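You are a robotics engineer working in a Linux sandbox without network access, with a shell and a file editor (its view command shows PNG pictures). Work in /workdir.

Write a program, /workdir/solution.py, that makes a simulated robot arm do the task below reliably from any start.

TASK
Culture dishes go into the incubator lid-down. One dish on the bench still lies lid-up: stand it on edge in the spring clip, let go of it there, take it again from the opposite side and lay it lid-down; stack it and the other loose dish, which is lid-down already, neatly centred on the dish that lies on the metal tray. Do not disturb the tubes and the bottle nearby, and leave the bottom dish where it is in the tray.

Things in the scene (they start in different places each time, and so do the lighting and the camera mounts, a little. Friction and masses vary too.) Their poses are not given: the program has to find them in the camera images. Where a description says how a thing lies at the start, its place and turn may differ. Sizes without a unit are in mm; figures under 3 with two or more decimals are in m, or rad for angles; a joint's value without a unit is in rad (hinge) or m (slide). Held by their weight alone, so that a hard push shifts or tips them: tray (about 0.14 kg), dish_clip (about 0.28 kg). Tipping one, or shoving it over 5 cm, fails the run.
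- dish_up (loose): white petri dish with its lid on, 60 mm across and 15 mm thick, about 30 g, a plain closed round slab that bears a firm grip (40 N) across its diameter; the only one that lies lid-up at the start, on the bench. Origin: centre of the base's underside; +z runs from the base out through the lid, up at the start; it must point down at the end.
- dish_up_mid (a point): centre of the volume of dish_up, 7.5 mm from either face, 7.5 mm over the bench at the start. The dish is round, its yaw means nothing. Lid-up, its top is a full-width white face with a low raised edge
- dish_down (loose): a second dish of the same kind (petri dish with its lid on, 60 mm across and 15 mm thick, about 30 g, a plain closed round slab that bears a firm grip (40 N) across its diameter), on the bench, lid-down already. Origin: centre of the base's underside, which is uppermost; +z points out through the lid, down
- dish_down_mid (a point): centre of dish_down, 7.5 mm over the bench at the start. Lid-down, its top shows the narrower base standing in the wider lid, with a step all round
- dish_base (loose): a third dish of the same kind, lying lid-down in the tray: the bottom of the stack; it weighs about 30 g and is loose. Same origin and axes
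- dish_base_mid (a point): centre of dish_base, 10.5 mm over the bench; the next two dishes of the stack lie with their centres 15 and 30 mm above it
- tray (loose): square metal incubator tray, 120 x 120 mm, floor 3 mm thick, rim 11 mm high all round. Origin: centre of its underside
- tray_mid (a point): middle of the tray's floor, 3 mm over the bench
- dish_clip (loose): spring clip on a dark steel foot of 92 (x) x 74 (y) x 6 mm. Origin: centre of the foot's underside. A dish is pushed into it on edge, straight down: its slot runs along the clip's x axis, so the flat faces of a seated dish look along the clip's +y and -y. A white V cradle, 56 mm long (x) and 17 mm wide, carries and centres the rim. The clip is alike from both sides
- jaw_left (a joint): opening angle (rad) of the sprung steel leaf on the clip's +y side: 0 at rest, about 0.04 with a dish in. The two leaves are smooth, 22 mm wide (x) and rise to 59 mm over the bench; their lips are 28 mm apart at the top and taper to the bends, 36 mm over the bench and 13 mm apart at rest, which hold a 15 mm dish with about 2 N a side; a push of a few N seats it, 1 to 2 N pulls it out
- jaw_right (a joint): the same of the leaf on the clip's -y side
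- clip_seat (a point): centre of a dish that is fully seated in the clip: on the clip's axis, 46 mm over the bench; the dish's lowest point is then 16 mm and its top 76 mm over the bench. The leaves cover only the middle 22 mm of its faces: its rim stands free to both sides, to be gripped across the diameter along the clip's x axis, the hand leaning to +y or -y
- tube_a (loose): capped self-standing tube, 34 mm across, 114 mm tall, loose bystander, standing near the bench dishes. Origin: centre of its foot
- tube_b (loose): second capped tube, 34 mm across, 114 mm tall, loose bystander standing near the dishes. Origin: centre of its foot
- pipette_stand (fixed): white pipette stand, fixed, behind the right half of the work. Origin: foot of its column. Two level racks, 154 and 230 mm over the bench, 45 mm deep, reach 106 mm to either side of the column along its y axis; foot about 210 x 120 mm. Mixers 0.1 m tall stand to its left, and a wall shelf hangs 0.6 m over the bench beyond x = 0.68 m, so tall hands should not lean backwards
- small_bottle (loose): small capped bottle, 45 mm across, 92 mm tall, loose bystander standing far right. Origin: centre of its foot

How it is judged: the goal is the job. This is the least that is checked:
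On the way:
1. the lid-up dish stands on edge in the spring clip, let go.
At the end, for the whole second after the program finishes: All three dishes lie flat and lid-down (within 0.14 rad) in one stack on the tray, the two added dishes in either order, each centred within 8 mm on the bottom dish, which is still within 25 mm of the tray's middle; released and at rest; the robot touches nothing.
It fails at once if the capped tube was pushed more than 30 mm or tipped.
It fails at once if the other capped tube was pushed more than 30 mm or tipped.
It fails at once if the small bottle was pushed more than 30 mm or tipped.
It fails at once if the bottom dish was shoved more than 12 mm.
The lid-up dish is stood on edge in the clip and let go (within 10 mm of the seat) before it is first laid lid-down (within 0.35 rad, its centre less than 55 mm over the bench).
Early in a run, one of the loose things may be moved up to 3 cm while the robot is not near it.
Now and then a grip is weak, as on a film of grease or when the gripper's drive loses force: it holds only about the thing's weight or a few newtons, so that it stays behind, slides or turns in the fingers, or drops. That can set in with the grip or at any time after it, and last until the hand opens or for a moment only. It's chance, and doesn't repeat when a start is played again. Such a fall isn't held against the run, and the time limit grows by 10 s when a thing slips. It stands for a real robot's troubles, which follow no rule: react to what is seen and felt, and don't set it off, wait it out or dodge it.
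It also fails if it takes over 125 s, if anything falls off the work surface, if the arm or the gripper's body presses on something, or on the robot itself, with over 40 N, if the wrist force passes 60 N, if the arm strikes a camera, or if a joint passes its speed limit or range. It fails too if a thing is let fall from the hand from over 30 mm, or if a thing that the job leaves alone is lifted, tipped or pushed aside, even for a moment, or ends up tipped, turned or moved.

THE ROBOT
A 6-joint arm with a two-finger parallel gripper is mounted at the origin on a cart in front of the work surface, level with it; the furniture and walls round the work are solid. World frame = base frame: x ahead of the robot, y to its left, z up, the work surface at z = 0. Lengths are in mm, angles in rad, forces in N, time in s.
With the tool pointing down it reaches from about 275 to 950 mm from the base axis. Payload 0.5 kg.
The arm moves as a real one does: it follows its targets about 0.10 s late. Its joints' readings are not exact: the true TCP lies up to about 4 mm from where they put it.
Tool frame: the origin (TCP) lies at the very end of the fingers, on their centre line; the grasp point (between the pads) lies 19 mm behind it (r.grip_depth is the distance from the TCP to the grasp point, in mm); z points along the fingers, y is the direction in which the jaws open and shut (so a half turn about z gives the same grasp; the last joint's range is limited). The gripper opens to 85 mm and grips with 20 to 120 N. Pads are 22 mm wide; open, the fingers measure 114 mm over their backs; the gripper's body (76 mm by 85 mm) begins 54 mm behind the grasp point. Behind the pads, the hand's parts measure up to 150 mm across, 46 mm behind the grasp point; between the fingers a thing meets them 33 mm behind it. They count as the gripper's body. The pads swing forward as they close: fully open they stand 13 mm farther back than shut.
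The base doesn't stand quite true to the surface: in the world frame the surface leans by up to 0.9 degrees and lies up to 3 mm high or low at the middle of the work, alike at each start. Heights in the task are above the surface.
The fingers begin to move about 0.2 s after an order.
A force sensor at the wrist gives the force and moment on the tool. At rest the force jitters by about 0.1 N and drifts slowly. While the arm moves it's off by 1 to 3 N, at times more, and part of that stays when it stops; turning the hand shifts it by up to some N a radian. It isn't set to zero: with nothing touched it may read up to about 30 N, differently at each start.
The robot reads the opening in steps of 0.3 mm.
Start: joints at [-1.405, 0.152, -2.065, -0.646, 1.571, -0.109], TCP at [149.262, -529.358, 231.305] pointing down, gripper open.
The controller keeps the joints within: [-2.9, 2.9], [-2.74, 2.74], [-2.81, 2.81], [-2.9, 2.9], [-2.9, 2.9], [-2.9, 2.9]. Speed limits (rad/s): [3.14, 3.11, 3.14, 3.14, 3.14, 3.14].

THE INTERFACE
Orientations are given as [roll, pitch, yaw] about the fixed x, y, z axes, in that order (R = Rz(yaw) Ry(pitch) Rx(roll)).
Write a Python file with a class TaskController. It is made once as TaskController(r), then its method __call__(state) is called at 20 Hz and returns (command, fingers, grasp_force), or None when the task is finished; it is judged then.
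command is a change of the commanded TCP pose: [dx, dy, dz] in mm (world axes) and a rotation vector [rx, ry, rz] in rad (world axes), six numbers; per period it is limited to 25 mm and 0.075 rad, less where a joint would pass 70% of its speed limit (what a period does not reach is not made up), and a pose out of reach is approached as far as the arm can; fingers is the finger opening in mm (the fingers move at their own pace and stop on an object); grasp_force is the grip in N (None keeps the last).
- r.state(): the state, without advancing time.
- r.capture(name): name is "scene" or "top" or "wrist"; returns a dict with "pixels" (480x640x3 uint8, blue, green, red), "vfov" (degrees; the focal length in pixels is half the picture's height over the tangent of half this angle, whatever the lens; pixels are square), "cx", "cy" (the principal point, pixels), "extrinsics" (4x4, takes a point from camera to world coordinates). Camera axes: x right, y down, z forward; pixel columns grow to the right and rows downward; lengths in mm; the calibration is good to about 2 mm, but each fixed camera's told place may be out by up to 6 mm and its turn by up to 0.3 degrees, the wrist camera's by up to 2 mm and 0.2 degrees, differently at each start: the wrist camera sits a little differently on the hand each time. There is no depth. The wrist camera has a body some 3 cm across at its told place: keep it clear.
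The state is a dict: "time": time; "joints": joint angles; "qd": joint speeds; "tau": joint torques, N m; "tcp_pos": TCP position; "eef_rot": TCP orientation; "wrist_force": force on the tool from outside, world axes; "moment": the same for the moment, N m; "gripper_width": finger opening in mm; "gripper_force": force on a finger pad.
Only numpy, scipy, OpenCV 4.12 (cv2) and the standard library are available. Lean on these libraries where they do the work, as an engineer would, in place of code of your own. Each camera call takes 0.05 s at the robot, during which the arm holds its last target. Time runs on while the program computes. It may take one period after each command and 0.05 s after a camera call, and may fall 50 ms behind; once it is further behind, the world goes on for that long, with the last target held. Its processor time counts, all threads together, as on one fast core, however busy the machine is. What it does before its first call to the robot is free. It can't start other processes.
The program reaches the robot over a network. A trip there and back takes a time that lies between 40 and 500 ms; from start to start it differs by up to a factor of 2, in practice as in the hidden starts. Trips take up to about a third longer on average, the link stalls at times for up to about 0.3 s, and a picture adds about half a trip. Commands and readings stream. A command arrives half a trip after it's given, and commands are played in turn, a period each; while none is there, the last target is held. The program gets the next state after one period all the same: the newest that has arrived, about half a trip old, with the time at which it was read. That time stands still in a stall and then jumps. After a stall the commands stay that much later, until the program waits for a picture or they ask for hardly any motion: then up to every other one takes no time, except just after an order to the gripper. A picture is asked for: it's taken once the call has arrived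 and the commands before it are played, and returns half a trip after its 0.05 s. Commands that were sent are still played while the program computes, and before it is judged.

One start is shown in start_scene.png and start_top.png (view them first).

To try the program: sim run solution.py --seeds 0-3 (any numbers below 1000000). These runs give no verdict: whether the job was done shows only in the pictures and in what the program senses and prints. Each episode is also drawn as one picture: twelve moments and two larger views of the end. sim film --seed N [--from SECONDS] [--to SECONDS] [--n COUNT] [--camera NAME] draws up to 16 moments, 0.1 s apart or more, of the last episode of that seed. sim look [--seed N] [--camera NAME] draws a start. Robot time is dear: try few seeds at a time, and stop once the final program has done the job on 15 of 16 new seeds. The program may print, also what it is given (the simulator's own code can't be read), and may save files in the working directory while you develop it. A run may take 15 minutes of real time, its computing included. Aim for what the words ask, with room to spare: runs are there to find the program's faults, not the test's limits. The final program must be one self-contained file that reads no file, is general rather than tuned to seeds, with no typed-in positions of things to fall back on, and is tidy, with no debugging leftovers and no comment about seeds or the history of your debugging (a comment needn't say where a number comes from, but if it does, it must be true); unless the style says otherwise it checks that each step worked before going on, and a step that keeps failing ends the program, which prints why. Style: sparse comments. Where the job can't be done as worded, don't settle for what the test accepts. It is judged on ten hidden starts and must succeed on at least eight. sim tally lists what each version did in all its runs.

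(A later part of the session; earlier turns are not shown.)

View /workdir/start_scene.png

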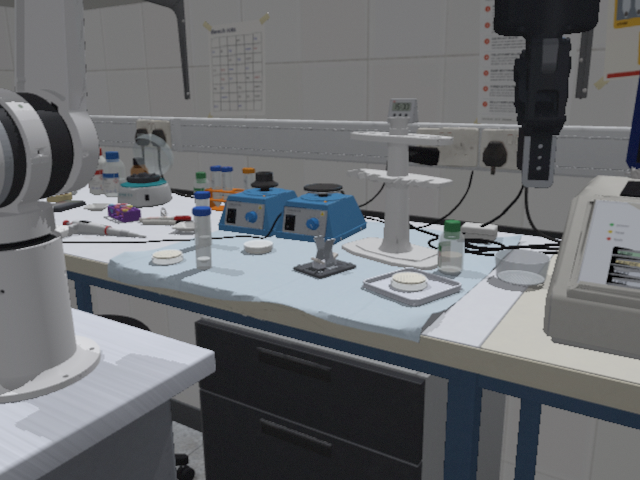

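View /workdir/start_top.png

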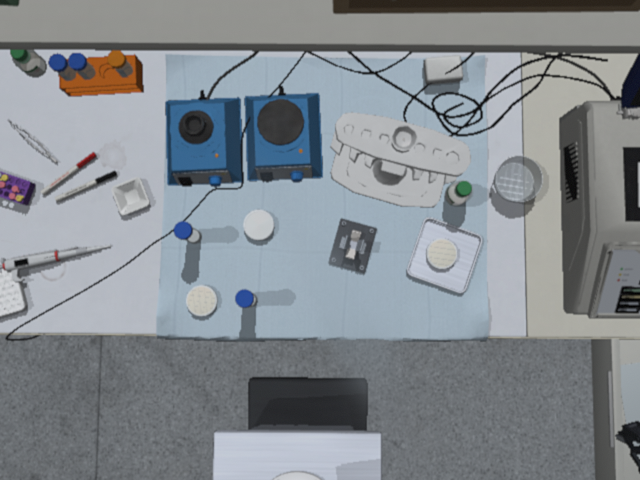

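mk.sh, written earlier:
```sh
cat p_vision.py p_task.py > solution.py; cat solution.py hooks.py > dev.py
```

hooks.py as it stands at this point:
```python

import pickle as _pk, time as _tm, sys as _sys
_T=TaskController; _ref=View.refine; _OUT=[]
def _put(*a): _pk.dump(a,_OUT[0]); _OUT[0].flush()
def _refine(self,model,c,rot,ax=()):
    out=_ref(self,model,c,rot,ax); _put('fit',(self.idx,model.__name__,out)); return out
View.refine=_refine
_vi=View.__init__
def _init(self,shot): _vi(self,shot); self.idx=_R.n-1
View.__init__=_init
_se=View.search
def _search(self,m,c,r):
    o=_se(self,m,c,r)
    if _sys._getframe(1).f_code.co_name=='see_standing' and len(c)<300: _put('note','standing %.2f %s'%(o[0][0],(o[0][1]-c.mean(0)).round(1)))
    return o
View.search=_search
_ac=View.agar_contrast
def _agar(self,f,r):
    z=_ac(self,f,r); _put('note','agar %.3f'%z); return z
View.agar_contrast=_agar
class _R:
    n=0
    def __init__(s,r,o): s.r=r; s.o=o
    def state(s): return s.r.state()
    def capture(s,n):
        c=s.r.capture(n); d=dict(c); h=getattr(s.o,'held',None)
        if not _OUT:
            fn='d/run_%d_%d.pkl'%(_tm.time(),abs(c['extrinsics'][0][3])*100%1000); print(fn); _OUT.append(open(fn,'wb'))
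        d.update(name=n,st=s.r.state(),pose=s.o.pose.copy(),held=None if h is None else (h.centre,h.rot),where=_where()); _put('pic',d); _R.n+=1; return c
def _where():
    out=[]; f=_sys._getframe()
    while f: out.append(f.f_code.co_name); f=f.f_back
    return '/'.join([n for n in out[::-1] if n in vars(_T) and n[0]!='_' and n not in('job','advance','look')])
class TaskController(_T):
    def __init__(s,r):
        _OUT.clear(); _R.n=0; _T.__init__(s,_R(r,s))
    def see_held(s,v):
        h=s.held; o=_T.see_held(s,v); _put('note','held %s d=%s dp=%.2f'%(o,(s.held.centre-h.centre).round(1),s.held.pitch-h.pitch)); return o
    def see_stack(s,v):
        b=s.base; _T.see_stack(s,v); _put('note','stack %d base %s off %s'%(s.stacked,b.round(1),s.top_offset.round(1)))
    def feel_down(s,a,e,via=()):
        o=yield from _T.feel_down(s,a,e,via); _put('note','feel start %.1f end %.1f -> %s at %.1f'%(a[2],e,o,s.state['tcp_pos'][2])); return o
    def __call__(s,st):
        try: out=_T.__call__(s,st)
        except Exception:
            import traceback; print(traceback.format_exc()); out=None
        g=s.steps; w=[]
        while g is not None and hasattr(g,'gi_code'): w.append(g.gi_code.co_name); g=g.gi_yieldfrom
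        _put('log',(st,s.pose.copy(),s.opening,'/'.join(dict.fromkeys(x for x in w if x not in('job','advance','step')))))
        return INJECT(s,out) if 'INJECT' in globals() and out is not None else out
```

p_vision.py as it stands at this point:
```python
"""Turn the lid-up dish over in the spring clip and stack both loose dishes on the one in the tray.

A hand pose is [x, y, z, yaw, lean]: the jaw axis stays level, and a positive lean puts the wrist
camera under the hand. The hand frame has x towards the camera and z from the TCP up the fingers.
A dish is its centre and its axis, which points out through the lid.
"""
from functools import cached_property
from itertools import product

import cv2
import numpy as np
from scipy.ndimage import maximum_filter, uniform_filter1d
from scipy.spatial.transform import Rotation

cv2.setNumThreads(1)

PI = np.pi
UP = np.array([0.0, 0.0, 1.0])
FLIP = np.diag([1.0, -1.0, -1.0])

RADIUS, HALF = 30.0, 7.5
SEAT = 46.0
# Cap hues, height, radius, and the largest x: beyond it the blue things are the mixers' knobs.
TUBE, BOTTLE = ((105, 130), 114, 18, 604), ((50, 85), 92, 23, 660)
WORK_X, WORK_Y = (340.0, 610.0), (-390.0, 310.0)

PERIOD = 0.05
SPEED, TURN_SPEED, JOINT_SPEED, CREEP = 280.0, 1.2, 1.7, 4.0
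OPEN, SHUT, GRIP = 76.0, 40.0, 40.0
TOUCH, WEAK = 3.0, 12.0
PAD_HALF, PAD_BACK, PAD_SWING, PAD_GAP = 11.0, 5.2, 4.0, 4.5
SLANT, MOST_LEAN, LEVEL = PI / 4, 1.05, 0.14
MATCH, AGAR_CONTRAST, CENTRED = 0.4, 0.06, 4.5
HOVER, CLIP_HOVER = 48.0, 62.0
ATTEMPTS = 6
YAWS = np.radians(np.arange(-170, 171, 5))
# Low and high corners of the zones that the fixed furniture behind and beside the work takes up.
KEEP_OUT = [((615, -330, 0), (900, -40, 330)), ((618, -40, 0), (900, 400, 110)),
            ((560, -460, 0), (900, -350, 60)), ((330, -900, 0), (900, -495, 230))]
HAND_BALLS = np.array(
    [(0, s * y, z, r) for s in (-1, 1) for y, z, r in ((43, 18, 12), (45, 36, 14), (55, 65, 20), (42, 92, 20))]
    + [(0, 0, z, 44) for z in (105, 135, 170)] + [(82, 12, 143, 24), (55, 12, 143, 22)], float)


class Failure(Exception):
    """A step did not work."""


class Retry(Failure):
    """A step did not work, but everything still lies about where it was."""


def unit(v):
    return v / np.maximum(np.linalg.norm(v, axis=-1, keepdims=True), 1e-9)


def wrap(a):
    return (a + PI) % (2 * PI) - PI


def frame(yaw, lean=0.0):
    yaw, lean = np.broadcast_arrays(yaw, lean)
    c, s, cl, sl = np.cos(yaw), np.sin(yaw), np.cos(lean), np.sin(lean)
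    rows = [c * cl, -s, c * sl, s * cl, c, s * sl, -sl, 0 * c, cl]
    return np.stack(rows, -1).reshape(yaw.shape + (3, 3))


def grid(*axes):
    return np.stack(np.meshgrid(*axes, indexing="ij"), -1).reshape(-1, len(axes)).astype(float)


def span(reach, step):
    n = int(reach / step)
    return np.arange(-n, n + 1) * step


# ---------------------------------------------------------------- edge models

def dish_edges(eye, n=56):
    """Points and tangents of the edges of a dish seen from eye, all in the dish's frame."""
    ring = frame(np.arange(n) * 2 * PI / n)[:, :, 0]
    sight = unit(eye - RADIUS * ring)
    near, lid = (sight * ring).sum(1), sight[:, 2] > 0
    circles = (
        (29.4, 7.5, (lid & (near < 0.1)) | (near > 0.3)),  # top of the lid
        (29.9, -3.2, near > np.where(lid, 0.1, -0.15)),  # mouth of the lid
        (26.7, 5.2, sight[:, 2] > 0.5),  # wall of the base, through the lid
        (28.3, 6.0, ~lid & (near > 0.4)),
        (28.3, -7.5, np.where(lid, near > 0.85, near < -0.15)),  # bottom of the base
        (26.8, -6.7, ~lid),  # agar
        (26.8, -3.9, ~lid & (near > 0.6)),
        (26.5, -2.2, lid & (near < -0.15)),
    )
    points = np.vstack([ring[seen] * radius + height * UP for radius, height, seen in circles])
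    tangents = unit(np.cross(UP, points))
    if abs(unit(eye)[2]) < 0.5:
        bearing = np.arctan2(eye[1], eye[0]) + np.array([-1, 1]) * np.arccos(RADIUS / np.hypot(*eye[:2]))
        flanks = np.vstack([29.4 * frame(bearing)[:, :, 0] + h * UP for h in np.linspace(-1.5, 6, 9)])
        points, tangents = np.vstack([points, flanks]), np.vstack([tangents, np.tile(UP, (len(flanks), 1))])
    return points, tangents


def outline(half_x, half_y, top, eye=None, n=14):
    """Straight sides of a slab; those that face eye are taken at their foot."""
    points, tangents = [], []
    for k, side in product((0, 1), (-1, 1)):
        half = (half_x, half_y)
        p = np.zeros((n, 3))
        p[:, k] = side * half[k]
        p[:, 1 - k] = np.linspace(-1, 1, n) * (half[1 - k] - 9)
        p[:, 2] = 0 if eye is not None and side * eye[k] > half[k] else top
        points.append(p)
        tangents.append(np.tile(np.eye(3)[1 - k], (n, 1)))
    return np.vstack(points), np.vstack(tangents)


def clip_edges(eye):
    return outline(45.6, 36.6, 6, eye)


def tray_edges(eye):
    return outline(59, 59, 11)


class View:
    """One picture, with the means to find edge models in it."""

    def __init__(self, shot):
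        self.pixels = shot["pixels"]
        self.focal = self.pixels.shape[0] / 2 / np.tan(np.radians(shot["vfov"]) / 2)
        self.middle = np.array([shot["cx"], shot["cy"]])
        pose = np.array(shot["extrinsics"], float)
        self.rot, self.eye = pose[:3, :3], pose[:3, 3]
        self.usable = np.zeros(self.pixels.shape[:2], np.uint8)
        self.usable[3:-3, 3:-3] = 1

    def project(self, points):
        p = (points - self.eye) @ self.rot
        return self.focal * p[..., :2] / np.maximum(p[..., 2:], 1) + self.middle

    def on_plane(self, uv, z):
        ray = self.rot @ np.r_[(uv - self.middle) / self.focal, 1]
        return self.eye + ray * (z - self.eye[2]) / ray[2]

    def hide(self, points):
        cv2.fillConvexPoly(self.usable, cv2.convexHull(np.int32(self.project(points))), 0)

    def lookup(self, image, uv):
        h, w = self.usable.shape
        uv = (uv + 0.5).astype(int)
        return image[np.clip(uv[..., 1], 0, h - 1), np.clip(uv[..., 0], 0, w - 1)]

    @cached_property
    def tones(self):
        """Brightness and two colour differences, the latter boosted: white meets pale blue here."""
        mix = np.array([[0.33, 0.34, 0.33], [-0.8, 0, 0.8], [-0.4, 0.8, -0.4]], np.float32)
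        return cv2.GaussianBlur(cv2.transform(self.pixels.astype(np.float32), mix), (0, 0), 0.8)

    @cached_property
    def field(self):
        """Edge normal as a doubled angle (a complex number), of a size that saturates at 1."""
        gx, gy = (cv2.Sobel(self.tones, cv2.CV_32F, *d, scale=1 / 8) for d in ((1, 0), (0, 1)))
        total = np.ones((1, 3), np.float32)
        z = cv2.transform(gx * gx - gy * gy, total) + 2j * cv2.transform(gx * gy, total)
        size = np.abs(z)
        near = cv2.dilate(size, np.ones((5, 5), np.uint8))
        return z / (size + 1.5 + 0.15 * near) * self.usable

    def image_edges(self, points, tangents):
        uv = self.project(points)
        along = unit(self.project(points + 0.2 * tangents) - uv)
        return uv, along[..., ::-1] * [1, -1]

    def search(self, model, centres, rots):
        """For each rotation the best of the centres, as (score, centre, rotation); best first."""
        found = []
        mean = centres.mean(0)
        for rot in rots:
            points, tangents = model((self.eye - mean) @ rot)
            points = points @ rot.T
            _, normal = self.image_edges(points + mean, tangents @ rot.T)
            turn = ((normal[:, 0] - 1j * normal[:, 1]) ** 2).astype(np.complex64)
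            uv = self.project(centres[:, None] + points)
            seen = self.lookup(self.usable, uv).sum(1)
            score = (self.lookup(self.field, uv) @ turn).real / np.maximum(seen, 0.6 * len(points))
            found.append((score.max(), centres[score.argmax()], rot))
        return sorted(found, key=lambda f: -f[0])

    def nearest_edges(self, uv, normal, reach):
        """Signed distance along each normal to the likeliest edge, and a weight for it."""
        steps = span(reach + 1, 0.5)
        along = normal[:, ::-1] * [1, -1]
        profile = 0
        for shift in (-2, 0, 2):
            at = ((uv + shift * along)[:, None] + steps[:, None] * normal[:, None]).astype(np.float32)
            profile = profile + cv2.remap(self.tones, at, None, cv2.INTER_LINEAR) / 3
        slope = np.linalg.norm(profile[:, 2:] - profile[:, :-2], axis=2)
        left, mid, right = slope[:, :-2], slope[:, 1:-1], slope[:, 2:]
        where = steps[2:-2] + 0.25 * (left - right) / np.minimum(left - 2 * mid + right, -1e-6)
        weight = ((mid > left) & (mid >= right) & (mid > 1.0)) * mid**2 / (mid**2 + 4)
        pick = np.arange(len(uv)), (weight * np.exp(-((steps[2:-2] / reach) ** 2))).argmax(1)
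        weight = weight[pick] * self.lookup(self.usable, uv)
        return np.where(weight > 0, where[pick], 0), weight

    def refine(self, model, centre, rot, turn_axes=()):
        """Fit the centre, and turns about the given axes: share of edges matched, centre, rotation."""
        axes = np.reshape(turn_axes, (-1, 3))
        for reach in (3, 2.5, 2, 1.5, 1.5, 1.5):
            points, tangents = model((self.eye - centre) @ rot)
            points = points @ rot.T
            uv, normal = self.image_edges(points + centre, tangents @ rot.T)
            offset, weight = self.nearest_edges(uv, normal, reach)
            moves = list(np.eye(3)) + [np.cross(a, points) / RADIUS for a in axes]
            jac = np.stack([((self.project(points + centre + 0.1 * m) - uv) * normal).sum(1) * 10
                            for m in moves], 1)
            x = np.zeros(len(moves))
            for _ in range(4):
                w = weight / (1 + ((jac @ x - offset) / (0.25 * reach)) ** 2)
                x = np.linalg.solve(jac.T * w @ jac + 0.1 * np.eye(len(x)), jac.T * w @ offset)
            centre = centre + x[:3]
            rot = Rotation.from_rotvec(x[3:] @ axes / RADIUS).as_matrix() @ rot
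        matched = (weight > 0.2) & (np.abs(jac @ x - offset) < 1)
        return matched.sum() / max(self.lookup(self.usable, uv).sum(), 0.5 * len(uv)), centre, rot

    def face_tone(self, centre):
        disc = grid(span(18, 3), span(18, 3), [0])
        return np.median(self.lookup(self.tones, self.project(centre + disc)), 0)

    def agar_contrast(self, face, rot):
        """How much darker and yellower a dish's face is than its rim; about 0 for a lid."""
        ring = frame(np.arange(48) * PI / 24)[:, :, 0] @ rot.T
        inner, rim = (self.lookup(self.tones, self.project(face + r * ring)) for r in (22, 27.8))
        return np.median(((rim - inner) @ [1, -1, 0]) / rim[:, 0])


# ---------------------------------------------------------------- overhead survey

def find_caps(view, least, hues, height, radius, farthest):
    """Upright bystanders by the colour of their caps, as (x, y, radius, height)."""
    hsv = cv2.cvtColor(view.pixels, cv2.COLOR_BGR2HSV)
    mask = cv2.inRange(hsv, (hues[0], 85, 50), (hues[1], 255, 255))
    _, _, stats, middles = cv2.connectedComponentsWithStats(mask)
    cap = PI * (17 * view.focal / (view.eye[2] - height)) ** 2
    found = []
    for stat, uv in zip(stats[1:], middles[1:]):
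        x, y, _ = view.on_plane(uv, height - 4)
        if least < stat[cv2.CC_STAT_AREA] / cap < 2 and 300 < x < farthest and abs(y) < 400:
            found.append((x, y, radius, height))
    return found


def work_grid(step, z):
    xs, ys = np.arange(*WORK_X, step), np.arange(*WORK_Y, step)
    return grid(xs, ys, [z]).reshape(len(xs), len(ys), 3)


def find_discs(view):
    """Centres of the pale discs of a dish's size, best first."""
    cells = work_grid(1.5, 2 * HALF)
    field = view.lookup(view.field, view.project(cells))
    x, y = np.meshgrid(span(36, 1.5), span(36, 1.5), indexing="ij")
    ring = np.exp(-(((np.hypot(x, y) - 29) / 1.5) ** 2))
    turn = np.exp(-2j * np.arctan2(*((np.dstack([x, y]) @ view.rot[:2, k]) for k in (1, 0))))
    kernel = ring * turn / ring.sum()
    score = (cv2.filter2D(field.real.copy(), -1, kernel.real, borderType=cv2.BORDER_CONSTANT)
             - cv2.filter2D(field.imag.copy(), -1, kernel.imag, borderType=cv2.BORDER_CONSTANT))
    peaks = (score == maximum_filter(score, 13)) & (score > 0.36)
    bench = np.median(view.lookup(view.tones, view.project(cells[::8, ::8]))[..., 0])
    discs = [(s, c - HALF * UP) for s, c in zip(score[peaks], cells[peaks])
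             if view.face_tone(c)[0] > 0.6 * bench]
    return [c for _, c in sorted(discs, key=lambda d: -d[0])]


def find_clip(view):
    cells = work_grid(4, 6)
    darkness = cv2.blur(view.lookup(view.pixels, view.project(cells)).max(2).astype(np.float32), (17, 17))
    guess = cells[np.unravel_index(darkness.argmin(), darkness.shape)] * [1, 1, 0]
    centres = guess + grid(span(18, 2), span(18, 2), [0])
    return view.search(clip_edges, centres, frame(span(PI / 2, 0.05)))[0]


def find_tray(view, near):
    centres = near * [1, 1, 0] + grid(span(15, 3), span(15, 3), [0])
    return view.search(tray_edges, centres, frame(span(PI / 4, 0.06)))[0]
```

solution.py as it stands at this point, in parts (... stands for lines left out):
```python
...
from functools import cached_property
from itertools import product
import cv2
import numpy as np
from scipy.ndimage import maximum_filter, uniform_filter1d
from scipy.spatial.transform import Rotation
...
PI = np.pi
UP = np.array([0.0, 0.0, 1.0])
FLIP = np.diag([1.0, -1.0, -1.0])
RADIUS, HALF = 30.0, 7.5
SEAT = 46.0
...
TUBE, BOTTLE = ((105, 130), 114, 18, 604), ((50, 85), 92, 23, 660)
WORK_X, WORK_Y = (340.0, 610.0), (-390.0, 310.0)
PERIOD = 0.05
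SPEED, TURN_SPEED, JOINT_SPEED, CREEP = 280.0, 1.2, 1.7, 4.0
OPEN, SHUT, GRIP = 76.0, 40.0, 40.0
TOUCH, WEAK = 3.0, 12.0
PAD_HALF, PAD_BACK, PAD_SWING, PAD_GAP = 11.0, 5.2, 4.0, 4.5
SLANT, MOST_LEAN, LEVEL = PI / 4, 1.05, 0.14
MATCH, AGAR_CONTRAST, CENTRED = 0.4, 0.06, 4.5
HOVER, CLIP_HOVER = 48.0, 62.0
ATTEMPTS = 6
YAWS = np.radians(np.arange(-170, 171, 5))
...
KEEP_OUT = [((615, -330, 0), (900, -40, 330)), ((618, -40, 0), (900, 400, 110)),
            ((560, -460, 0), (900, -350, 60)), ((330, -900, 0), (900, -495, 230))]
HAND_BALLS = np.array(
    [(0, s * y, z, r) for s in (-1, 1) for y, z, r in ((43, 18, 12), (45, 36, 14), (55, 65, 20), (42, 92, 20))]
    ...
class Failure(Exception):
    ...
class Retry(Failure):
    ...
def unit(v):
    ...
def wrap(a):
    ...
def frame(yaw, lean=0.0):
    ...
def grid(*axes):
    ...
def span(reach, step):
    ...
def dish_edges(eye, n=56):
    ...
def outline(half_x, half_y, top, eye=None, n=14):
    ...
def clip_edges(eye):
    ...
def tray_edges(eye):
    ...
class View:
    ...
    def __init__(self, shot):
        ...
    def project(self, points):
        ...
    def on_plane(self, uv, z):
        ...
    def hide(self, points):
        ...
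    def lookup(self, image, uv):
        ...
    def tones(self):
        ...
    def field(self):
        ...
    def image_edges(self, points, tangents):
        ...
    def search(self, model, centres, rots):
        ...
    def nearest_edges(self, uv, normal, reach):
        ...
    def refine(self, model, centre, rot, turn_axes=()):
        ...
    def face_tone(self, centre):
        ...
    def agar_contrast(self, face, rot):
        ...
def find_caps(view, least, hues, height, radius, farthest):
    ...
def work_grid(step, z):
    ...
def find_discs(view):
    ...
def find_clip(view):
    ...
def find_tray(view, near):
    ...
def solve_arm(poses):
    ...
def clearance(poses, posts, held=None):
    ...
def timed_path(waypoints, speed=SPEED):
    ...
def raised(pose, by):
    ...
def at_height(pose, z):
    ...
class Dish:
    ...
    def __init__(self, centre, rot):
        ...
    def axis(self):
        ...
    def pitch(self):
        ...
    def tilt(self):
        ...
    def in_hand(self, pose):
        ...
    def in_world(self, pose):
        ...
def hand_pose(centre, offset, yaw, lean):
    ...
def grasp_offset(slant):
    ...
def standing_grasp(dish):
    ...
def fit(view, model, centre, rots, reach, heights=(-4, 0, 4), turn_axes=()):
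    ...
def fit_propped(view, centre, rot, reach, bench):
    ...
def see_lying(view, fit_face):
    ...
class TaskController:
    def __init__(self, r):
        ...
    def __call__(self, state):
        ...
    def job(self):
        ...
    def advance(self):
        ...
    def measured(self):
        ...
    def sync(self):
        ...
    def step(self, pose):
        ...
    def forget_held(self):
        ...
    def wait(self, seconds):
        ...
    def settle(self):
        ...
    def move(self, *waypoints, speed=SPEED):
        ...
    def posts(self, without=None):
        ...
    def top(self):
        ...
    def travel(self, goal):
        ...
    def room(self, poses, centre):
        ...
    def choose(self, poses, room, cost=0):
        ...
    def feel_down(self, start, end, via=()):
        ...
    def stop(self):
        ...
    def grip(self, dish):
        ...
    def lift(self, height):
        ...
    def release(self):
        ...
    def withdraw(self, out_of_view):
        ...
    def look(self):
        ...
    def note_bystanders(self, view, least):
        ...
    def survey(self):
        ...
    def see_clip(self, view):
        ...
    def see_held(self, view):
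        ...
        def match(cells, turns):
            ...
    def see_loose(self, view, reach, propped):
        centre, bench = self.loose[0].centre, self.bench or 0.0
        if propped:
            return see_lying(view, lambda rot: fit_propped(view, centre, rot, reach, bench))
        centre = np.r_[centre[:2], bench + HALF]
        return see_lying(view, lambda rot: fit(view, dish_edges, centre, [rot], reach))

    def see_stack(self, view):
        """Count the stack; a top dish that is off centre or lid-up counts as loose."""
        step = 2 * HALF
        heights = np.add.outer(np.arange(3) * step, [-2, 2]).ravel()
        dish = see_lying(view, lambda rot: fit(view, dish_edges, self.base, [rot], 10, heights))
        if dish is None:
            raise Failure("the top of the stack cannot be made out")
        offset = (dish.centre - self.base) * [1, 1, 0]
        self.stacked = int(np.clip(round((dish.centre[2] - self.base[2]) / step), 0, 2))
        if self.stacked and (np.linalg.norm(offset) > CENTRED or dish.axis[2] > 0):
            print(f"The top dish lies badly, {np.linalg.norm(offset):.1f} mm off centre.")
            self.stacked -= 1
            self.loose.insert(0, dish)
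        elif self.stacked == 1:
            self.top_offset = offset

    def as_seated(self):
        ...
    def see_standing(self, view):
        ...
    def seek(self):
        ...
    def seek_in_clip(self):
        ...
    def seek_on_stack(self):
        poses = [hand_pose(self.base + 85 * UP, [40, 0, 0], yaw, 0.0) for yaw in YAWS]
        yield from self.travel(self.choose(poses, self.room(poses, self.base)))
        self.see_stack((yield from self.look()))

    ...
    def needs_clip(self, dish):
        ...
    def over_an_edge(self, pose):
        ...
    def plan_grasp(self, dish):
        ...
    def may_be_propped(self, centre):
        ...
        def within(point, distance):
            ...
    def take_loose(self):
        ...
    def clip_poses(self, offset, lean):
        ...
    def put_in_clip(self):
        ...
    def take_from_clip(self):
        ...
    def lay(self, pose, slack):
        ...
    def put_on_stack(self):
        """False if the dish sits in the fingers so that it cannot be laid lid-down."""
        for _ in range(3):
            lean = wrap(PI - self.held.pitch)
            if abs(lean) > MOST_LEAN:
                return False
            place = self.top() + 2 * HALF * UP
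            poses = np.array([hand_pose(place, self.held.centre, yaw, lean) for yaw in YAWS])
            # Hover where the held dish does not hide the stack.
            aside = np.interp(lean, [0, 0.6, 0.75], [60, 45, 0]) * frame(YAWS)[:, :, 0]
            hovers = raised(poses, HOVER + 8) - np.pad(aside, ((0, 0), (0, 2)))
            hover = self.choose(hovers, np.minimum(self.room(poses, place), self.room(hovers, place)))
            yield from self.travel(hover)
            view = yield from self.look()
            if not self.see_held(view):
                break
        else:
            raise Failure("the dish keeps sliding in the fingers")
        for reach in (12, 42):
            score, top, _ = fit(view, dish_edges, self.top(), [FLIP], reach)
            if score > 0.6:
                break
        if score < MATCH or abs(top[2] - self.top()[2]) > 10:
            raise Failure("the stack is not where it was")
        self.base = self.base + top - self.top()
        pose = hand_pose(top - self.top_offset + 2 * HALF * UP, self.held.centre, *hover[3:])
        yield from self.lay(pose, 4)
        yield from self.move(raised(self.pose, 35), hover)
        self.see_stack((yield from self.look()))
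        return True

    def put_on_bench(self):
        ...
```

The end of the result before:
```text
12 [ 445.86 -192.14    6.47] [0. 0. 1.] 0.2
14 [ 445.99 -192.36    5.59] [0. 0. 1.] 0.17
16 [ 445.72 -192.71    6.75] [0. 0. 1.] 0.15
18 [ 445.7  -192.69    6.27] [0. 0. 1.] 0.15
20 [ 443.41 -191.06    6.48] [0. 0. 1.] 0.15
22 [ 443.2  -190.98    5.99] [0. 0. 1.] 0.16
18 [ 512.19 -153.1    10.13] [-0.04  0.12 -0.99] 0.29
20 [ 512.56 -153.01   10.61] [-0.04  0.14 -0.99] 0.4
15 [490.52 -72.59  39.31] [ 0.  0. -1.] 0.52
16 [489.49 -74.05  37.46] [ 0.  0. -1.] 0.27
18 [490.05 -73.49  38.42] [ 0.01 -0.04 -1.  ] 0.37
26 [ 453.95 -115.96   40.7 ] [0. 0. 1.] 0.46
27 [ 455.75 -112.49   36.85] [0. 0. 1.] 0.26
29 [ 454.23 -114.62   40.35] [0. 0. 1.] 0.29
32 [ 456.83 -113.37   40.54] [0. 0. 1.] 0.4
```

```bash
cd /workdir; python3 - <<'E'
s=open('p_task.py').read()
s=s.replace("def see_stack(self, view):","def see_stack(self, view, reach):").replace("self.base, [rot], 10, heights","self.base, [rot], reach, heights")
s=s.replace("self.room(poses, self.base)))\n        self.see_stack((yield from self.look()))","self.room(poses, self.base)))\n        self.see_stack((yield from self.look()), 21)").replace("        self.see_stack((yield from self.look()))\n","        self.see_stack((yield from self.look()), 10)\n")
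s=s.replace('''        elif self.stacked == 1:
            self.top_offset = offset
''','''        elif self.stacked:
            print(f"Dish {self.stacked} lies on the stack, {np.linalg.norm(offset):.1f} mm off centre.")
            self.top_offset = offset
''').replace('''            self.stacked -= 1
''','''            self.stacked -= 1
            self.top_offset = self.top_offset * self.stacked
''')
open('p_task.py','w').write(s)
s=open('hooks.py').read().replace("def see_stack(s,v):","def see_stack(s,v,r):").replace("_T.see_stack(s,v)","_T.see_stack(s,v,r)")
open('hooks.py','w').write(s)
E
sh mk.sh; awk 'length>112' solution.py; python3 -m pyflakes solution.py; sed -n 1,75p solution.py; sed -n '/^class TaskController/,$p' solution.py
```

```text
"""Turn the lid-up dish over in the spring clip and stack both loose dishes on the one in the tray.

A hand pose is [x, y, z, yaw, lean]: the jaw axis stays level, and a positive lean puts the wrist
camera under the hand. The hand frame has x towards the camera and z from the TCP up the fingers.
A dish is its centre and its axis, which points out through the lid.
"""
from functools import cached_property
from itertools import product

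import cv2
import numpy as np
from scipy.ndimage import maximum_filter, uniform_filter1d
from scipy.spatial.transform import Rotation

cv2.setNumThreads(1)

PI = np.pi
UP = np.array([0.0, 0.0, 1.0])
FLIP = np.diag([1.0, -1.0, -1.0])

RADIUS, HALF = 30.0, 7.5
SEAT = 46.0
# Cap hues, height, radius, and the largest x: beyond it the blue things are the mixers' knobs.
TUBE, BOTTLE = ((105, 130), 114, 18, 604), ((50, 85), 92, 23, 660)
WORK_X, WORK_Y = (340.0, 610.0), (-390.0, 310.0)

PERIOD = 0.05
SPEED, TURN_SPEED, JOINT_SPEED, CREEP = 280.0, 1.2, 1.7, 4.0
OPEN, SHUT, GRIP = 76.0, 40.0, 40.0
TOUCH, WEAK = 3.0, 12.0
PAD_HALF, PAD_BACK, PAD_SWING, PAD_GAP = 11.0, 5.2, 4.0, 4.5
SLANT, MOST_LEAN, LEVEL = PI / 4, 1.05, 0.14
MATCH, AGAR_CONTRAST, CENTRED = 0.4, 0.06, 4.5
HOVER, CLIP_HOVER = 48.0, 62.0
ATTEMPTS = 6
YAWS = np.radians(np.arange(-170, 171, 5))
# Low and high corners of the zones that the fixed furniture behind and beside the work takes up.
KEEP_OUT = [((615, -330, 0), (900, -40, 330)), ((618, -40, 0), (900, 400, 110)),
            ((560, -460, 0), (900, -350, 60)), ((330, -900, 0), (900, -495, 230))]
HAND_BALLS = np.array(
    [(0, s * y, z, r) for s in (-1, 1) for y, z, r in ((43, 18, 12), (45, 36, 14), (55, 65, 20), (42, 92, 20))]
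    + [(0, 0, z, 44) for z in (105, 135, 170)] + [(82, 12, 143, 24), (55, 12, 143, 22)], float)


class Failure(Exception):
    """A step did not work."""


class Retry(Failure):
    """A step did not work, but everything still lies about where it was."""


def unit(v):
    return v / np.maximum(np.linalg.norm(v, axis=-1, keepdims=True), 1e-9)


def wrap(a):
    return (a + PI) % (2 * PI) - PI


def frame(yaw, lean=0.0):
    yaw, lean = np.broadcast_arrays(yaw, lean)
    c, s, cl, sl = np.cos(yaw), np.sin(yaw), np.cos(lean), np.sin(lean)
    rows = [c * cl, -s, c * sl, s * cl, c, s * sl, -sl, 0 * c, cl]
    return np.stack(rows, -1).reshape(yaw.shape + (3, 3))


def grid(*axes):
    return np.stack(np.meshgrid(*axes, indexing="ij"), -1).reshape(-1, len(axes)).astype(float)


def span(reach, step):
    n = int(reach / step)
    return np.arange(-n, n + 1) * step

class TaskController:
    def __init__(self, r):
        self.r = r
        self.state = r.state()
        self.sync()
        self.opening = OPEN
        self.bench = None
        self.bystanders, self.loose, self.spots, self.empty_spots = [], [], [], []
        self.clip = self.base = self.tray = self.held = self.standing = self.last_held = None
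        self.stacked, self.top_offset = 0, np.zeros(3)
        self.been_in_clip = self.felt_seat = False
        self.steps = self.job()

    def __call__(self, state):
        self.state = state
        command = next(self.steps, None)
        return None if command is None else (command, self.opening, GRIP)

    def job(self):
        lost = True
        for _ in range(ATTEMPTS):
            try:
                if self.base is not None:
                    yield from self.withdraw(lost)
                if lost:
                    self.survey()
                for _ in range(6):
                    yield from self.advance()
                    if self.stacked == 2:
                        print(f"Stack finished after {self.state['time']:.0f} s.")
                        return
                raise Failure("the stack does not grow")
            except Failure as why:
                print(f"At {self.state['time']:.0f} s: {why}.")
                lost = not isinstance(why, Retry)
        print("Giving up: the steps keep failing.")

    def advance(self):
        if self.standing is not None:
            ready = yield from self.take_from_clip()
        elif self.loose:
            ready = yield from self.take_loose()
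        else:
            yield from self.seek()
            return
        if not (ready and (yield from self.put_on_stack())):
            yield from self.put_in_clip()

    # ---- motion

    def measured(self):
        rot = Rotation.from_euler("xyz", self.state["eef_rot"]).as_matrix() @ FLIP
        angles = np.arctan2(-rot[0, 1], rot[1, 1]), np.arctan2(-rot[2, 0], rot[2, 2])
        return np.r_[self.state["tcp_pos"], angles], rot

    def sync(self):
        self.pose, self.rot = self.measured()

    def step(self, pose):
        rot = frame(*pose[3:])
        command = np.r_[pose[:3] - self.pose[:3], Rotation.from_matrix(rot @ self.rot.T).as_rotvec()]
        self.pose, self.rot = pose, rot
        yield command
        if self.held is not None and self.state["gripper_width"] < SHUT + 4:
            self.forget_held()
            raise Failure("the dish slipped out of the fingers")

    def forget_held(self):
        if self.held is not None:
            self.last_held, self.held = self.held.in_world(self.measured()[0]), None

    def wait(self, seconds):
        for _ in range(round(seconds / PERIOD)):
            yield from self.step(self.pose)

    def settle(self):
        for _ in range(30):
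            yield from self.step(self.pose)
            near = np.linalg.norm(self.state["tcp_pos"] - self.pose[:3]) < 1.5
            if near and np.abs(self.state["qd"]).max() < 0.01:
                return

    def move(self, *waypoints, speed=SPEED):
        for pose in timed_path([self.pose, *waypoints], speed):
            yield from self.step(pose)

    def posts(self, without=None):
        """Everything loose as upright cylinders, but for what stands at the point without."""
        posts = [(*c[:2], RADIUS, c[2] + HALF) for c in [self.top(), *(d.centre for d in self.loose)]]
        posts.append((*self.clip[0][:2], RADIUS, 59 if self.standing is None else SEAT + RADIUS))
        if without is not None:
            posts = [p for p in posts if np.hypot(*(without[:2] - p[:2])) > 20]
        return posts + self.bystanders

    def top(self):
        return self.base + self.top_offset + 2 * HALF * self.stacked * UP

    def travel(self, goal):
        """Go to goal by the lowest and most direct path that is clear."""
        posts = self.posts()
        wanted = min(25, clearance(np.array([self.pose, goal]), posts, self.held).min() - 1)
        options = []
        for z, inward, turned in product((0, 100, 125, 150, 190), (0, 50, 100), (0.5, 0, 1)):
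            first, last = at_height(self.pose, z), at_height(goal, z)
            middle = first + (last - first) * [0.5, 0.5, 0.5, turned, turned] - [inward, 0, 0, 0, 0]
            corners = [self.pose, first, middle, last, goal]
            rough = np.vstack([np.linspace(a, b, 9) for a, b in zip(corners, corners[1:])])
            gap = clearance(rough, posts, self.held).min()
            if gap >= min(wanted, 0) - 3:
                path = timed_path(corners)
                gap = clearance(path, posts, self.held).min()
                options.append((min(gap, wanted) - 2 * PERIOD * len(path), gap, path))
                if gap >= wanted and not inward and turned == 0.5:
                    break
        _, gap, path = max(options, key=lambda o: o[0], default=(0, -99, None))
        if gap < min(wanted, 0) - 3:
            raise Failure("there is no clear path")
        for pose in path:
            yield from self.step(pose)

    def room(self, poses, centre):
        """Clearance of each pose and of the way down to it, for work on the thing at centre."""
        poses, posts = np.array(poses), self.posts(without=centre)
        return np.min([clearance(raised(poses, z), posts) for z in (0, 25, 50, 90)], 0)

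    def choose(self, poses, room, cost=0):
        """The pose with most room; among roomy ones, the one with least turning."""
        turn = np.abs(np.array(poses)[:, 3] - self.pose[3])
        k = (np.minimum(room, 30) - 3 * turn - cost).argmax()
        if room[k] < -8:
            raise Failure("there is no room for the hand")
        return poses[k]

    def feel_down(self, start, end, via=()):
        """Come down to start, then creep on to the height end or to a contact; True on contact."""
        rest = self.state["wrist_force"][2]
        yield from self.move(*via, raised(start, 10), speed=130)
        for pose in timed_path([self.pose, start], 24)[:-3]:
            yield from self.step(pose)
            if self.state["wrist_force"][2] - rest > 10:
                yield from self.stop()
                yield from self.move(raised(self.pose, 30), speed=130)
                raise Failure("something is in the way of the hand")
        for _ in range(150):
            if self.state["wrist_force"][2] - rest > TOUCH:
                yield from self.stop()
                return True
            if self.state["tcp_pos"][2] < end + 1:
                break
            yield from self.step(raised(self.pose, -min(CREEP * PERIOD, self.pose[2] - end)))
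        return False

    def stop(self):
        """Take back the commands that ran on past a contact."""
        yield from self.step(raised(self.pose, np.clip(self.state["tcp_pos"][2] + 0.8 - self.pose[2], 0, 20)))
        yield from self.wait(0.2)

    def grip(self, dish):
        self.opening, self.last_held = SHUT, dish
        closed = 0
        for _ in range(50):
            yield from self.step(self.pose)
            closed += self.state["gripper_width"] < 2 * RADIUS + 3
            if closed > 4:
                break
        if abs(self.state["gripper_width"] - 2 * RADIUS) > 6:
            raise Failure("the fingers missed the dish")
        if self.state["gripper_force"] < WEAK:
            raise Retry("the grip is weak")
        self.held = dish.in_hand(self.measured()[0])

    def lift(self, height):
        """Lift the dish and see that it came along firmly; if not, put it back."""
        start, before = self.pose, self.held
        try:
            yield from self.move(raised(start, height), speed=70)
            slid = self.see_held((yield from self.look()))
            if slid or self.state["gripper_force"] < WEAK:
                goal = raised(start, (self.rot @ (before.centre - self.held.centre))[2])
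                slack = 3 + RADIUS * abs(np.sin(self.held.pitch - before.pitch))
                yield from self.feel_down(raised(goal, min(slack, 12)), goal[2] - 1)
                yield from self.release()
                raise Failure("the dish is not held firmly")
        except Failure as why:
            self.felt_seat = False
            if self.held is None:
                raise Retry(why) from why
            raise

    def release(self):
        self.forget_held()
        self.opening = OPEN
        for _ in range(50):
            yield from self.step(self.pose)
            if self.state["gripper_width"] > 2 * RADIUS + 6:
                return
        raise Failure("the fingers do not open")

    def withdraw(self, out_of_view):
        """Empty the hand and raise it, if need be to where it hides nothing from the overhead camera."""
        if self.held is not None:
            yield from self.put_on_bench()
        yield from self.release()
        yield from self.move(at_height(self.pose, 95))
        if out_of_view:
            y, yaw = np.clip(self.pose[1], -200, 150), np.clip(self.pose[3], -0.5, 0.5)
            yield from self.travel(np.array([290, y, 240, yaw, 0]))

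    # ---- looking

    def look(self):
        yield from self.wait(0.25)
        view = View(self.r.capture("wrist"))
        self.state = self.r.state()
        pose, rot = self.measured()
        width = self.state["gripper_width"]
        back = np.interp(width, [0, 30, 60, 70, 85], [0, 0.6, PAD_BACK, 7.8, 13])
        for side in (-1, 1):
            finger = grid([-13, 13], [side * (width / 2 - 1), side * (width / 2 + 14)], [back - 1, 75])
            view.hide(pose[:3] + finger @ rot.T)
        return view

    def note_bystanders(self, view, least):
        for cap in find_caps(view, least, *TUBE) + find_caps(view, least, *BOTTLE):
            self.bystanders = [b for b in self.bystanders if np.hypot(b[0] - cap[0], b[1] - cap[1]) > 40]
            self.bystanders.append(cap)

    def survey(self):
        view = View(self.r.capture("top"))
        self.note_bystanders(view, 0.3)
        score, *self.clip = find_clip(view)
        if score < 0.3:
            raise Failure("the clip is not in sight")
        others = np.array([p[:2] for p in [self.clip[0], *self.bystanders, *self.empty_spots]])
        discs = [c for c in find_discs(view) if np.linalg.norm(others - c[:2], axis=1).min() > 24]
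        if self.base is None:
            discs = discs[:3]
            trays = [find_tray(view, c) for c in discs]
            if len(discs) < 3 or max(t[0] for t in trays) < 0.4:
                raise Failure("the dishes and the tray are not all in sight")
            k = np.argmax([t[0] for t in trays])
            self.base = discs.pop(k) + 3 * UP
            self.tray = trays[k][1] - self.base, trays[k][2]
            self.spots = discs
        discs = [c for c in discs if np.hypot(*(c - self.top())[:2]) > 18][: 2 - self.stacked]
        # The agar makes a lid-down dish darker than a lid; the wrist camera has the last word.
        shades = [view.face_tone(c)[0] / view.face_tone(self.top())[0] for c in discs]
        self.loose = [Dish(discs[k], FLIP if shades[k] < 1.04 else np.eye(3)) for k in np.argsort(shades)]
        self.standing, self.felt_seat = None, False

    def see_clip(self, view):
        centre, rot = self.clip
        for reach, turn in ((9, 0.04), (40, 0.3)):
            rots = frame(span(turn, 0.03)) @ rot
            score, *found = fit(view, clip_edges, centre, rots, reach, (-3, 1), [UP])
            if score > 0.6:
                break
        if score < MATCH:
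            raise Failure("the clip is not where it was")
        self.clip = found

    def see_held(self, view):
        """Measure the dish in the fingers; True if it has slid or turned."""
        pose, rot = self.measured()
        sight = unit(pose[:3] + rot @ self.held.centre - view.eye)
        basis = np.array([np.cross(rot[:, 1], sight), rot[:, 1], sight])

        def match(cells, turns):
            expected = self.held.in_world(pose)
            rots = rot @ frame(0.0, self.held.pitch + turns)
            found = view.search(dish_edges, expected.centre + cells @ basis, rots)[:6]
            score, centre, turn = max((view.refine(dish_edges, at, turn, [rot[:, 1]]) for _, at, turn in found),
                                      key=lambda f: f[0])
            return score, Dish(centre, turn).in_hand(pose)

        score, seen = match(grid(span(2, 0.5), span(2.5, 0.5), span(3, 1.5)), np.zeros(1))
        if score < 0.6:
            wide = match(grid(span(16, 0.8), seen.centre[1] + span(0.8, 0.8) - self.held.centre[1],
                              span(15, 3)), span(1.7, 0.08))
            if wide[0] > score + 0.08:
                score, seen = wide
        if score < MATCH:
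            raise Failure("the dish cannot be made out in the fingers")
        shift = basis @ rot @ (seen.centre - self.held.centre)
        slipped = abs(shift[0]) > 3 or abs(shift[2]) > 6 or abs(wrap(seen.pitch - self.held.pitch)) > 0.13
        if slipped:
            self.held = seen
        else:
            self.held = Dish(self.held.centre + (shift * [1, 1, 0.5]) @ basis @ rot, self.held.rot)
        return slipped

    def see_loose(self, view, reach, propped):
        centre, bench = self.loose[0].centre, self.bench or 0.0
        if propped:
            return see_lying(view, lambda rot: fit_propped(view, centre, rot, reach, bench))
        centre = np.r_[centre[:2], bench + HALF]
        return see_lying(view, lambda rot: fit(view, dish_edges, centre, [rot], reach))

    def see_stack(self, view, reach):
        """Count the stack; a top dish that is off centre or lid-up counts as loose."""
        step = 2 * HALF
        heights = np.add.outer(np.arange(3) * step, [-2, 2]).ravel()
        dish = see_lying(view, lambda rot: fit(view, dish_edges, self.base, [rot], reach, heights))
        if dish is None:
            raise Failure("the top of the stack cannot be made out")
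        offset = (dish.centre - self.base) * [1, 1, 0]
        self.stacked = int(np.clip(round((dish.centre[2] - self.base[2]) / step), 0, 2))
        if self.stacked and (np.linalg.norm(offset) > CENTRED or dish.axis[2] > 0):
            print(f"The top dish lies badly, {np.linalg.norm(offset):.1f} mm off centre.")
            self.stacked -= 1
            self.top_offset = self.top_offset * self.stacked
            self.loose.insert(0, dish)
        elif self.stacked:
            print(f"Dish {self.stacked} lies on the stack, {np.linalg.norm(offset):.1f} mm off centre.")
            self.top_offset = offset

    def as_seated(self):
        """The dish last held as it would stand in the clip."""
        centre, rot = self.clip
        side = np.copysign(PI / 2, rot[:, 1] @ self.last_held.axis)
        return Dish(centre + SEAT * UP, rot @ frame(side, PI / 2))

    def see_standing(self, view):
        """The dish on edge in the clip, seated or caught higher up between the leaves, or None."""
        self.see_clip(view)
        dish, rot = self.as_seated(), self.clip[1]
        seat, face = dish.centre, dish.rot
        cells = grid(span(1.5, 0.5), span(2, 0.5), span(2, 2)) @ rot.T
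        best = view.search(dish_edges, seat + cells, [face])[0][0]
        if self.felt_seat and best > 0.2:
            return dish
        best += 0.08
        cells = grid(span(6, 0.75), span(3, 0.6), np.arange(9, 30, 3)) @ rot.T
        for tip in span(0.35, 0.05):
            leaning = face @ frame(0.0, tip)
            top = seat + RADIUS * np.sin(tip) * face[:, 2]
            score, at, _ = view.search(dish_edges, top + cells, [leaning])[0]
            if score > best:
                best, dish = score, Dish(at, leaning)
        return dish if best > 0.33 else None

    def seek(self):
        """Look for a dish where the overhead camera cannot tell it: in the clip and on the stack."""
        if self.last_held is None:
            raise Failure("a dish is missing")
        places = [(self.clip[0], self.seek_in_clip), (self.base, self.seek_on_stack)]
        for _, seek in sorted(places, key=lambda p: np.hypot(*(p[0] - self.last_held.centre)[:2])):
            yield from seek()
            if self.loose or self.standing is not None or self.stacked == 2:
                return
        raise Failure("a dish is missing")

    def seek_in_clip(self):
        yield from self.travel(raised(standing_grasp(self.as_seated()), CLIP_HOVER))
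        self.standing = self.see_standing((yield from self.look()))

    def seek_on_stack(self):
        poses = [hand_pose(self.base + 85 * UP, [40, 0, 0], yaw, 0.0) for yaw in YAWS]
        yield from self.travel(self.choose(poses, self.room(poses, self.base)))
        self.see_stack((yield from self.look()), 21)

    # ---- steps

    def needs_clip(self, dish):
        return dish.axis[2] > 0 or (self.stacked == 1 and not self.been_in_clip)

    def over_an_edge(self, pose):
        """Whether an open finger would come down on the tray's rim or the clip's foot."""
        tips = pose[:3] + grid([-11, 0, 11], [-46, -36, 36, 46], [PAD_BACK]) @ frame(*pose[3:]).T
        in_tray = np.abs((tips - self.base - self.tray[0]) @ self.tray[1])[:, :2].max(1)
        in_clip = np.abs((tips - self.clip[0]) @ self.clip[1])[:, :2]
        return (((np.abs(in_tray - 58) < 7) | (in_clip < [51, 42]).all(1)) & (tips[:, 2] < 14)).any()

    def plan_grasp(self, dish):
        """Pose and slant for taking a lying dish; a tilted one is taken along its level diameter."""
        normal = dish.axis * np.sign(dish.axis[2])
        sides = [(yaw, 0.0) for yaw in YAWS]
        if dish.tilt > LEVEL:
            downhill = np.arctan2(normal[1], normal[0])
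            sides = [(downhill, dish.tilt), (wrap(downhill + PI), -dish.tilt)]
        slants = [-SLANT] if self.needs_clip(dish) else [0.0, -SLANT / 2]
        options = [(yaw, tilt + slant, slant) for yaw, tilt in sides for slant in slants]
        poses = [hand_pose(dish.centre, grasp_offset(slant), yaw, lean) for yaw, lean, slant in options]
        cost = np.array([30 * abs(slant) + 99 * (abs(lean) > MOST_LEAN) for _, lean, slant in options])
        cost = cost + 40 * np.array([self.over_an_edge(p) for p in poses])
        pose = self.choose(poses, self.room(poses, dish.centre), cost)
        return pose, next(o[2] for o in options if o[:2] == tuple(pose[3:]))

    def may_be_propped(self, centre):
        """Whether a dish that has been dropped may rest on the tray, the clip or another dish."""
        def within(point, distance):
            return np.hypot(*(centre - point)[:2]) < distance

        if self.last_held is None or any(within(spot, 12) for spot in self.spots):
            return False
        return (within(self.base, 120) or within(self.clip[0], 90)
                or any(within(d.centre, 2 * RADIUS + 3) for d in self.loose[1:]))

    def take_loose(self):
        """Pick up the next lying dish; True if it can go straight to the stack."""
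        dish = self.loose[0]
        yield from self.travel(at_height(self.plan_grasp(dish)[0], 140))
        if self.bench is None:
            yield from self.settle()
            self.sync()
        view = yield from self.look()
        self.note_bystanders(View(self.r.capture("top")), 0.8)
        propped = self.may_be_propped(dish.centre)
        far = self.see_loose(view, 15 if propped else 42, propped)
        if far is None:
            self.empty_spots.append(dish.centre)
            raise Failure("no dish lies where one was seen")
        self.loose[0] = far
        pose, slant = self.plan_grasp(far)
        yield from self.travel(raised(pose, HOVER))

        view = yield from self.look()
        dish = self.see_loose(view, 7, propped)
        if dish is None or dish.axis[2] * far.axis[2] < 0:
            raise Failure("the two looks at a dish disagree")
        self.loose[0] = dish
        if propped:
            pose, slant = self.plan_grasp(dish)
            yield from self.travel(raised(pose, HOVER))
            # The pads swing forward as they close: feel that there is room for that below them.
            swing = PAD_SWING * np.cos(pose[4])
            yield from self.feel_down(raised(pose, 8), pose[2] - swing)
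            yield from self.move(raised(self.pose, swing))
        else:
            expected, spread = (0, 6) if self.bench is None else (self.bench, 3)
            self.bench = np.clip(dish.centre[2] - HALF, expected - spread, expected + spread)
            dish.centre = view.on_plane(view.project(dish.centre), self.bench + HALF)
            pose = hand_pose(dish.centre, grasp_offset(slant), *pose[3:])
            yield from self.move(raised(pose, 25), pose, speed=80)
            yield from self.wait(0.25)
        yield from self.grip(dish)
        yield from self.lift(18)
        del self.loose[0]
        return not self.needs_clip(dish)

    def clip_poses(self, offset, lean):
        centre, rot = self.clip
        yaw = np.arctan2(rot[1, 0], rot[0, 0])
        return [hand_pose(centre + SEAT * UP, offset, wrap(yaw + s * PI / 2), lean) for s in (-1, 1)]

    def put_in_clip(self):
        pose = None
        for _ in range(3):
            lean = wrap(PI - 2 * self.held.pitch) / 2
            if abs(lean) > MOST_LEAN:
                raise Failure("the dish has turned too far in the fingers")
            poses = self.clip_poses(self.held.centre, lean)
            retake = self.room(self.clip_poses(grasp_offset(SLANT), -SLANT), self.clip[0])
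            retake = retake if np.sin(lean + self.held.pitch) > 0 else retake[::-1]
            pose = self.choose(poses, np.minimum(self.room(poses, self.clip[0]), retake + 5))
            yield from self.travel(raised(pose, CLIP_HOVER))
            view = yield from self.look()
            self.see_clip(view)
            if not self.see_held(view):
                break
        else:
            raise Failure("the dish keeps sliding in the fingers")
        pose = min(self.clip_poses(self.held.centre, lean), key=lambda p: abs(p[3] - pose[3]))
        self.felt_seat = yield from self.feel_down(raised(pose, 6.5), pose[2] - 2, [raised(pose, 58)])
        yield from self.release()
        self.standing = self.last_held
        yield from self.move(raised(self.pose, CLIP_HOVER - 10))

    def take_from_clip(self):
        """Take the dish by its base side; True if it had stood seated."""
        yield from self.travel(raised(standing_grasp(self.as_seated()), CLIP_HOVER))
        dish = self.see_standing((yield from self.look()))
        if dish is None:
            raise Failure("the dish does not stand in the clip")
        self.standing = dish
        seated = dish.centre[2] < self.clip[0][2] + SEAT + 1
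        self.been_in_clip |= seated and self.stacked == 1
        pose = standing_grasp(dish)
        yield from self.move(raised(pose, 35), pose, speed=80)
        yield from self.wait(0.25)
        yield from self.grip(dish)
        yield from self.lift(55)
        self.standing = None
        return seated

    def lay(self, pose, slack):
        """Let the dish down to pose, or as far as the pads allow, and let go."""
        corner = PAD_BACK * np.cos(pose[4]) - PAD_HALF * abs(np.sin(pose[4]))
        pose = raised(pose, max((frame(*pose[3:]) @ self.held.centre)[2] - HALF - corner, 0))
        yield from self.feel_down(raised(pose, slack), pose[2] - 4, [raised(pose, 28 + slack)])
        yield from self.release()

    def put_on_stack(self):
        """False if the dish sits in the fingers so that it cannot be laid lid-down."""
        for _ in range(3):
            lean = wrap(PI - self.held.pitch)
            if abs(lean) > MOST_LEAN:
                return False
            place = self.top() + 2 * HALF * UP
            poses = np.array([hand_pose(place, self.held.centre, yaw, lean) for yaw in YAWS])
            # Hover where the held dish does not hide the stack.
            aside = np.interp(lean, [0, 0.6, 0.75], [60, 45, 0]) * frame(YAWS)[:, :, 0]
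            hovers = raised(poses, HOVER + 8) - np.pad(aside, ((0, 0), (0, 2)))
            hover = self.choose(hovers, np.minimum(self.room(poses, place), self.room(hovers, place)))
            yield from self.travel(hover)
            view = yield from self.look()
            if not self.see_held(view):
                break
        else:
            raise Failure("the dish keeps sliding in the fingers")
        for reach in (12, 42):
            score, top, _ = fit(view, dish_edges, self.top(), [FLIP], reach)
            if score > 0.6:
                break
        if score < MATCH or abs(top[2] - self.top()[2]) > 10:
            raise Failure("the stack is not where it was")
        self.base = self.base + top - self.top()
        pose = hand_pose(top - self.top_offset + 2 * HALF * UP, self.held.centre, *hover[3:])
        yield from self.lay(pose, 4)
        yield from self.move(raised(self.pose, 35), hover)
        self.see_stack((yield from self.look()), 10)
        return True

    def put_on_bench(self):
        spot = max(self.spots, key=lambda s: min(np.hypot(*(s[:2] - p[:2])) for p in self.posts()))
        level = -wrap(2 * self.held.pitch) / 2
        lean = np.clip(level, -SLANT, SLANT)
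        place = np.r_[spot[:2], (self.bench or 0) + HALF + RADIUS * abs(np.sin(level - lean))]
        poses = [hand_pose(place, self.held.centre, yaw, lean) for yaw in YAWS]
        pose = self.choose(poses, self.room(poses, place))
        yield from self.travel(raised(pose, HOVER))
        yield from self.lay(pose, 14)
```

```bash
cd /workdir; python3 - <<'E'
s=open('p_task.py').read()
s=s.replace('''        closed = 0
        for _ in range(50):
            yield from self.step(self.pose)
            closed += self.state["gripper_width"] < 2 * RADIUS + 3
            if closed > 4:
                break
''','''        closed_at = np.inf
        for _ in range(60):
            yield from self.step(self.pose)
            if self.state["gripper_width"] < 2 * RADIUS + 3:
                closed_at = min(closed_at, self.state["time"])
            if self.state["time"] > closed_at + 0.17:
                break
''').replace("        pose = None\n","")
s=s.replace('''is clear."""
        posts = self.posts()
''','''is clear."""
        if np.linalg.norm((goal - self.pose)[:2]) > 100:
            self.note_bystanders(View(self.r.capture("top")), 0.8)
        posts = self.posts()
''')
s=s.replace('''    def note_bystanders(self, view, least):
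''','''    def note_bystanders(self, view, least):
        """Update those of which at least the given share of the cap shows."""
''').replace("        if self.bench is None:\n            yield from self.settle()","        if self.last_held is None:\n            yield from self.settle()")
open('p_task.py','w').write(s)
s=open('p_vision.py').read()
s=s.replace("HAND_BALLS = np","# Balls (x, y, z, radius) that cover the fingers, the gripper's body and the camera.\nHAND_BALLS = np")
s=s.replace("PAD_HALF, PAD_BACK,","# On a dish the pads end PAD_BACK behind the TCP and PAD_GAP short of the dish's far face.\nPAD_HALF, PAD_BACK,")
s=s.replace("    cap = PI * (17 *","    cap = PI * (16 *")
open('p_vision.py','w').write(s)
E
sh mk.sh; python3 - <<'E'
from solution import *
import pickle,glob
for f in sorted(glob.glob('d/start_*')):
    v=View(pickle.load(open(f,'rb'))['top']); print([[len(find_caps(v,l,*k)) for l in(.3,.8,1,1.2,1.4,1.7)] for k in(TUBE,BOTTLE)])
E
```

```text
[[2, 2, 1, 0, 0, 0], [1, 0, 0, 0, 0, 0]]
[[2, 2, 2, 0, 0, 0], [1, 0, 0, 0, 0, 0]]
[[2, 2, 1, 0, 0, 0], [1, 0, 0, 0, 0, 0]]
[[2, 2, 2, 0, 0, 0], [1, 0, 0, 0, 0, 0]]
[[2, 2, 2, 0, 0, 0], [0, 0, 0, 0, 0, 0]]
[[2, 2, 2, 0, 0, 0], [1, 0, 0, 0, 0, 0]]
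[[2, 2, 1, 0, 0, 0], [1, 0, 0, 0, 0, 0]]
[[2, 2, 2, 0, 0, 0], [1, 0, 0, 0, 0, 0]]
[[2, 2, 1, 0, 0, 0], [1, 0, 0, 0, 0, 0]]
[[2, 2, 1, 0, 0, 0], [1, 0, 0, 0, 0, 0]]
```

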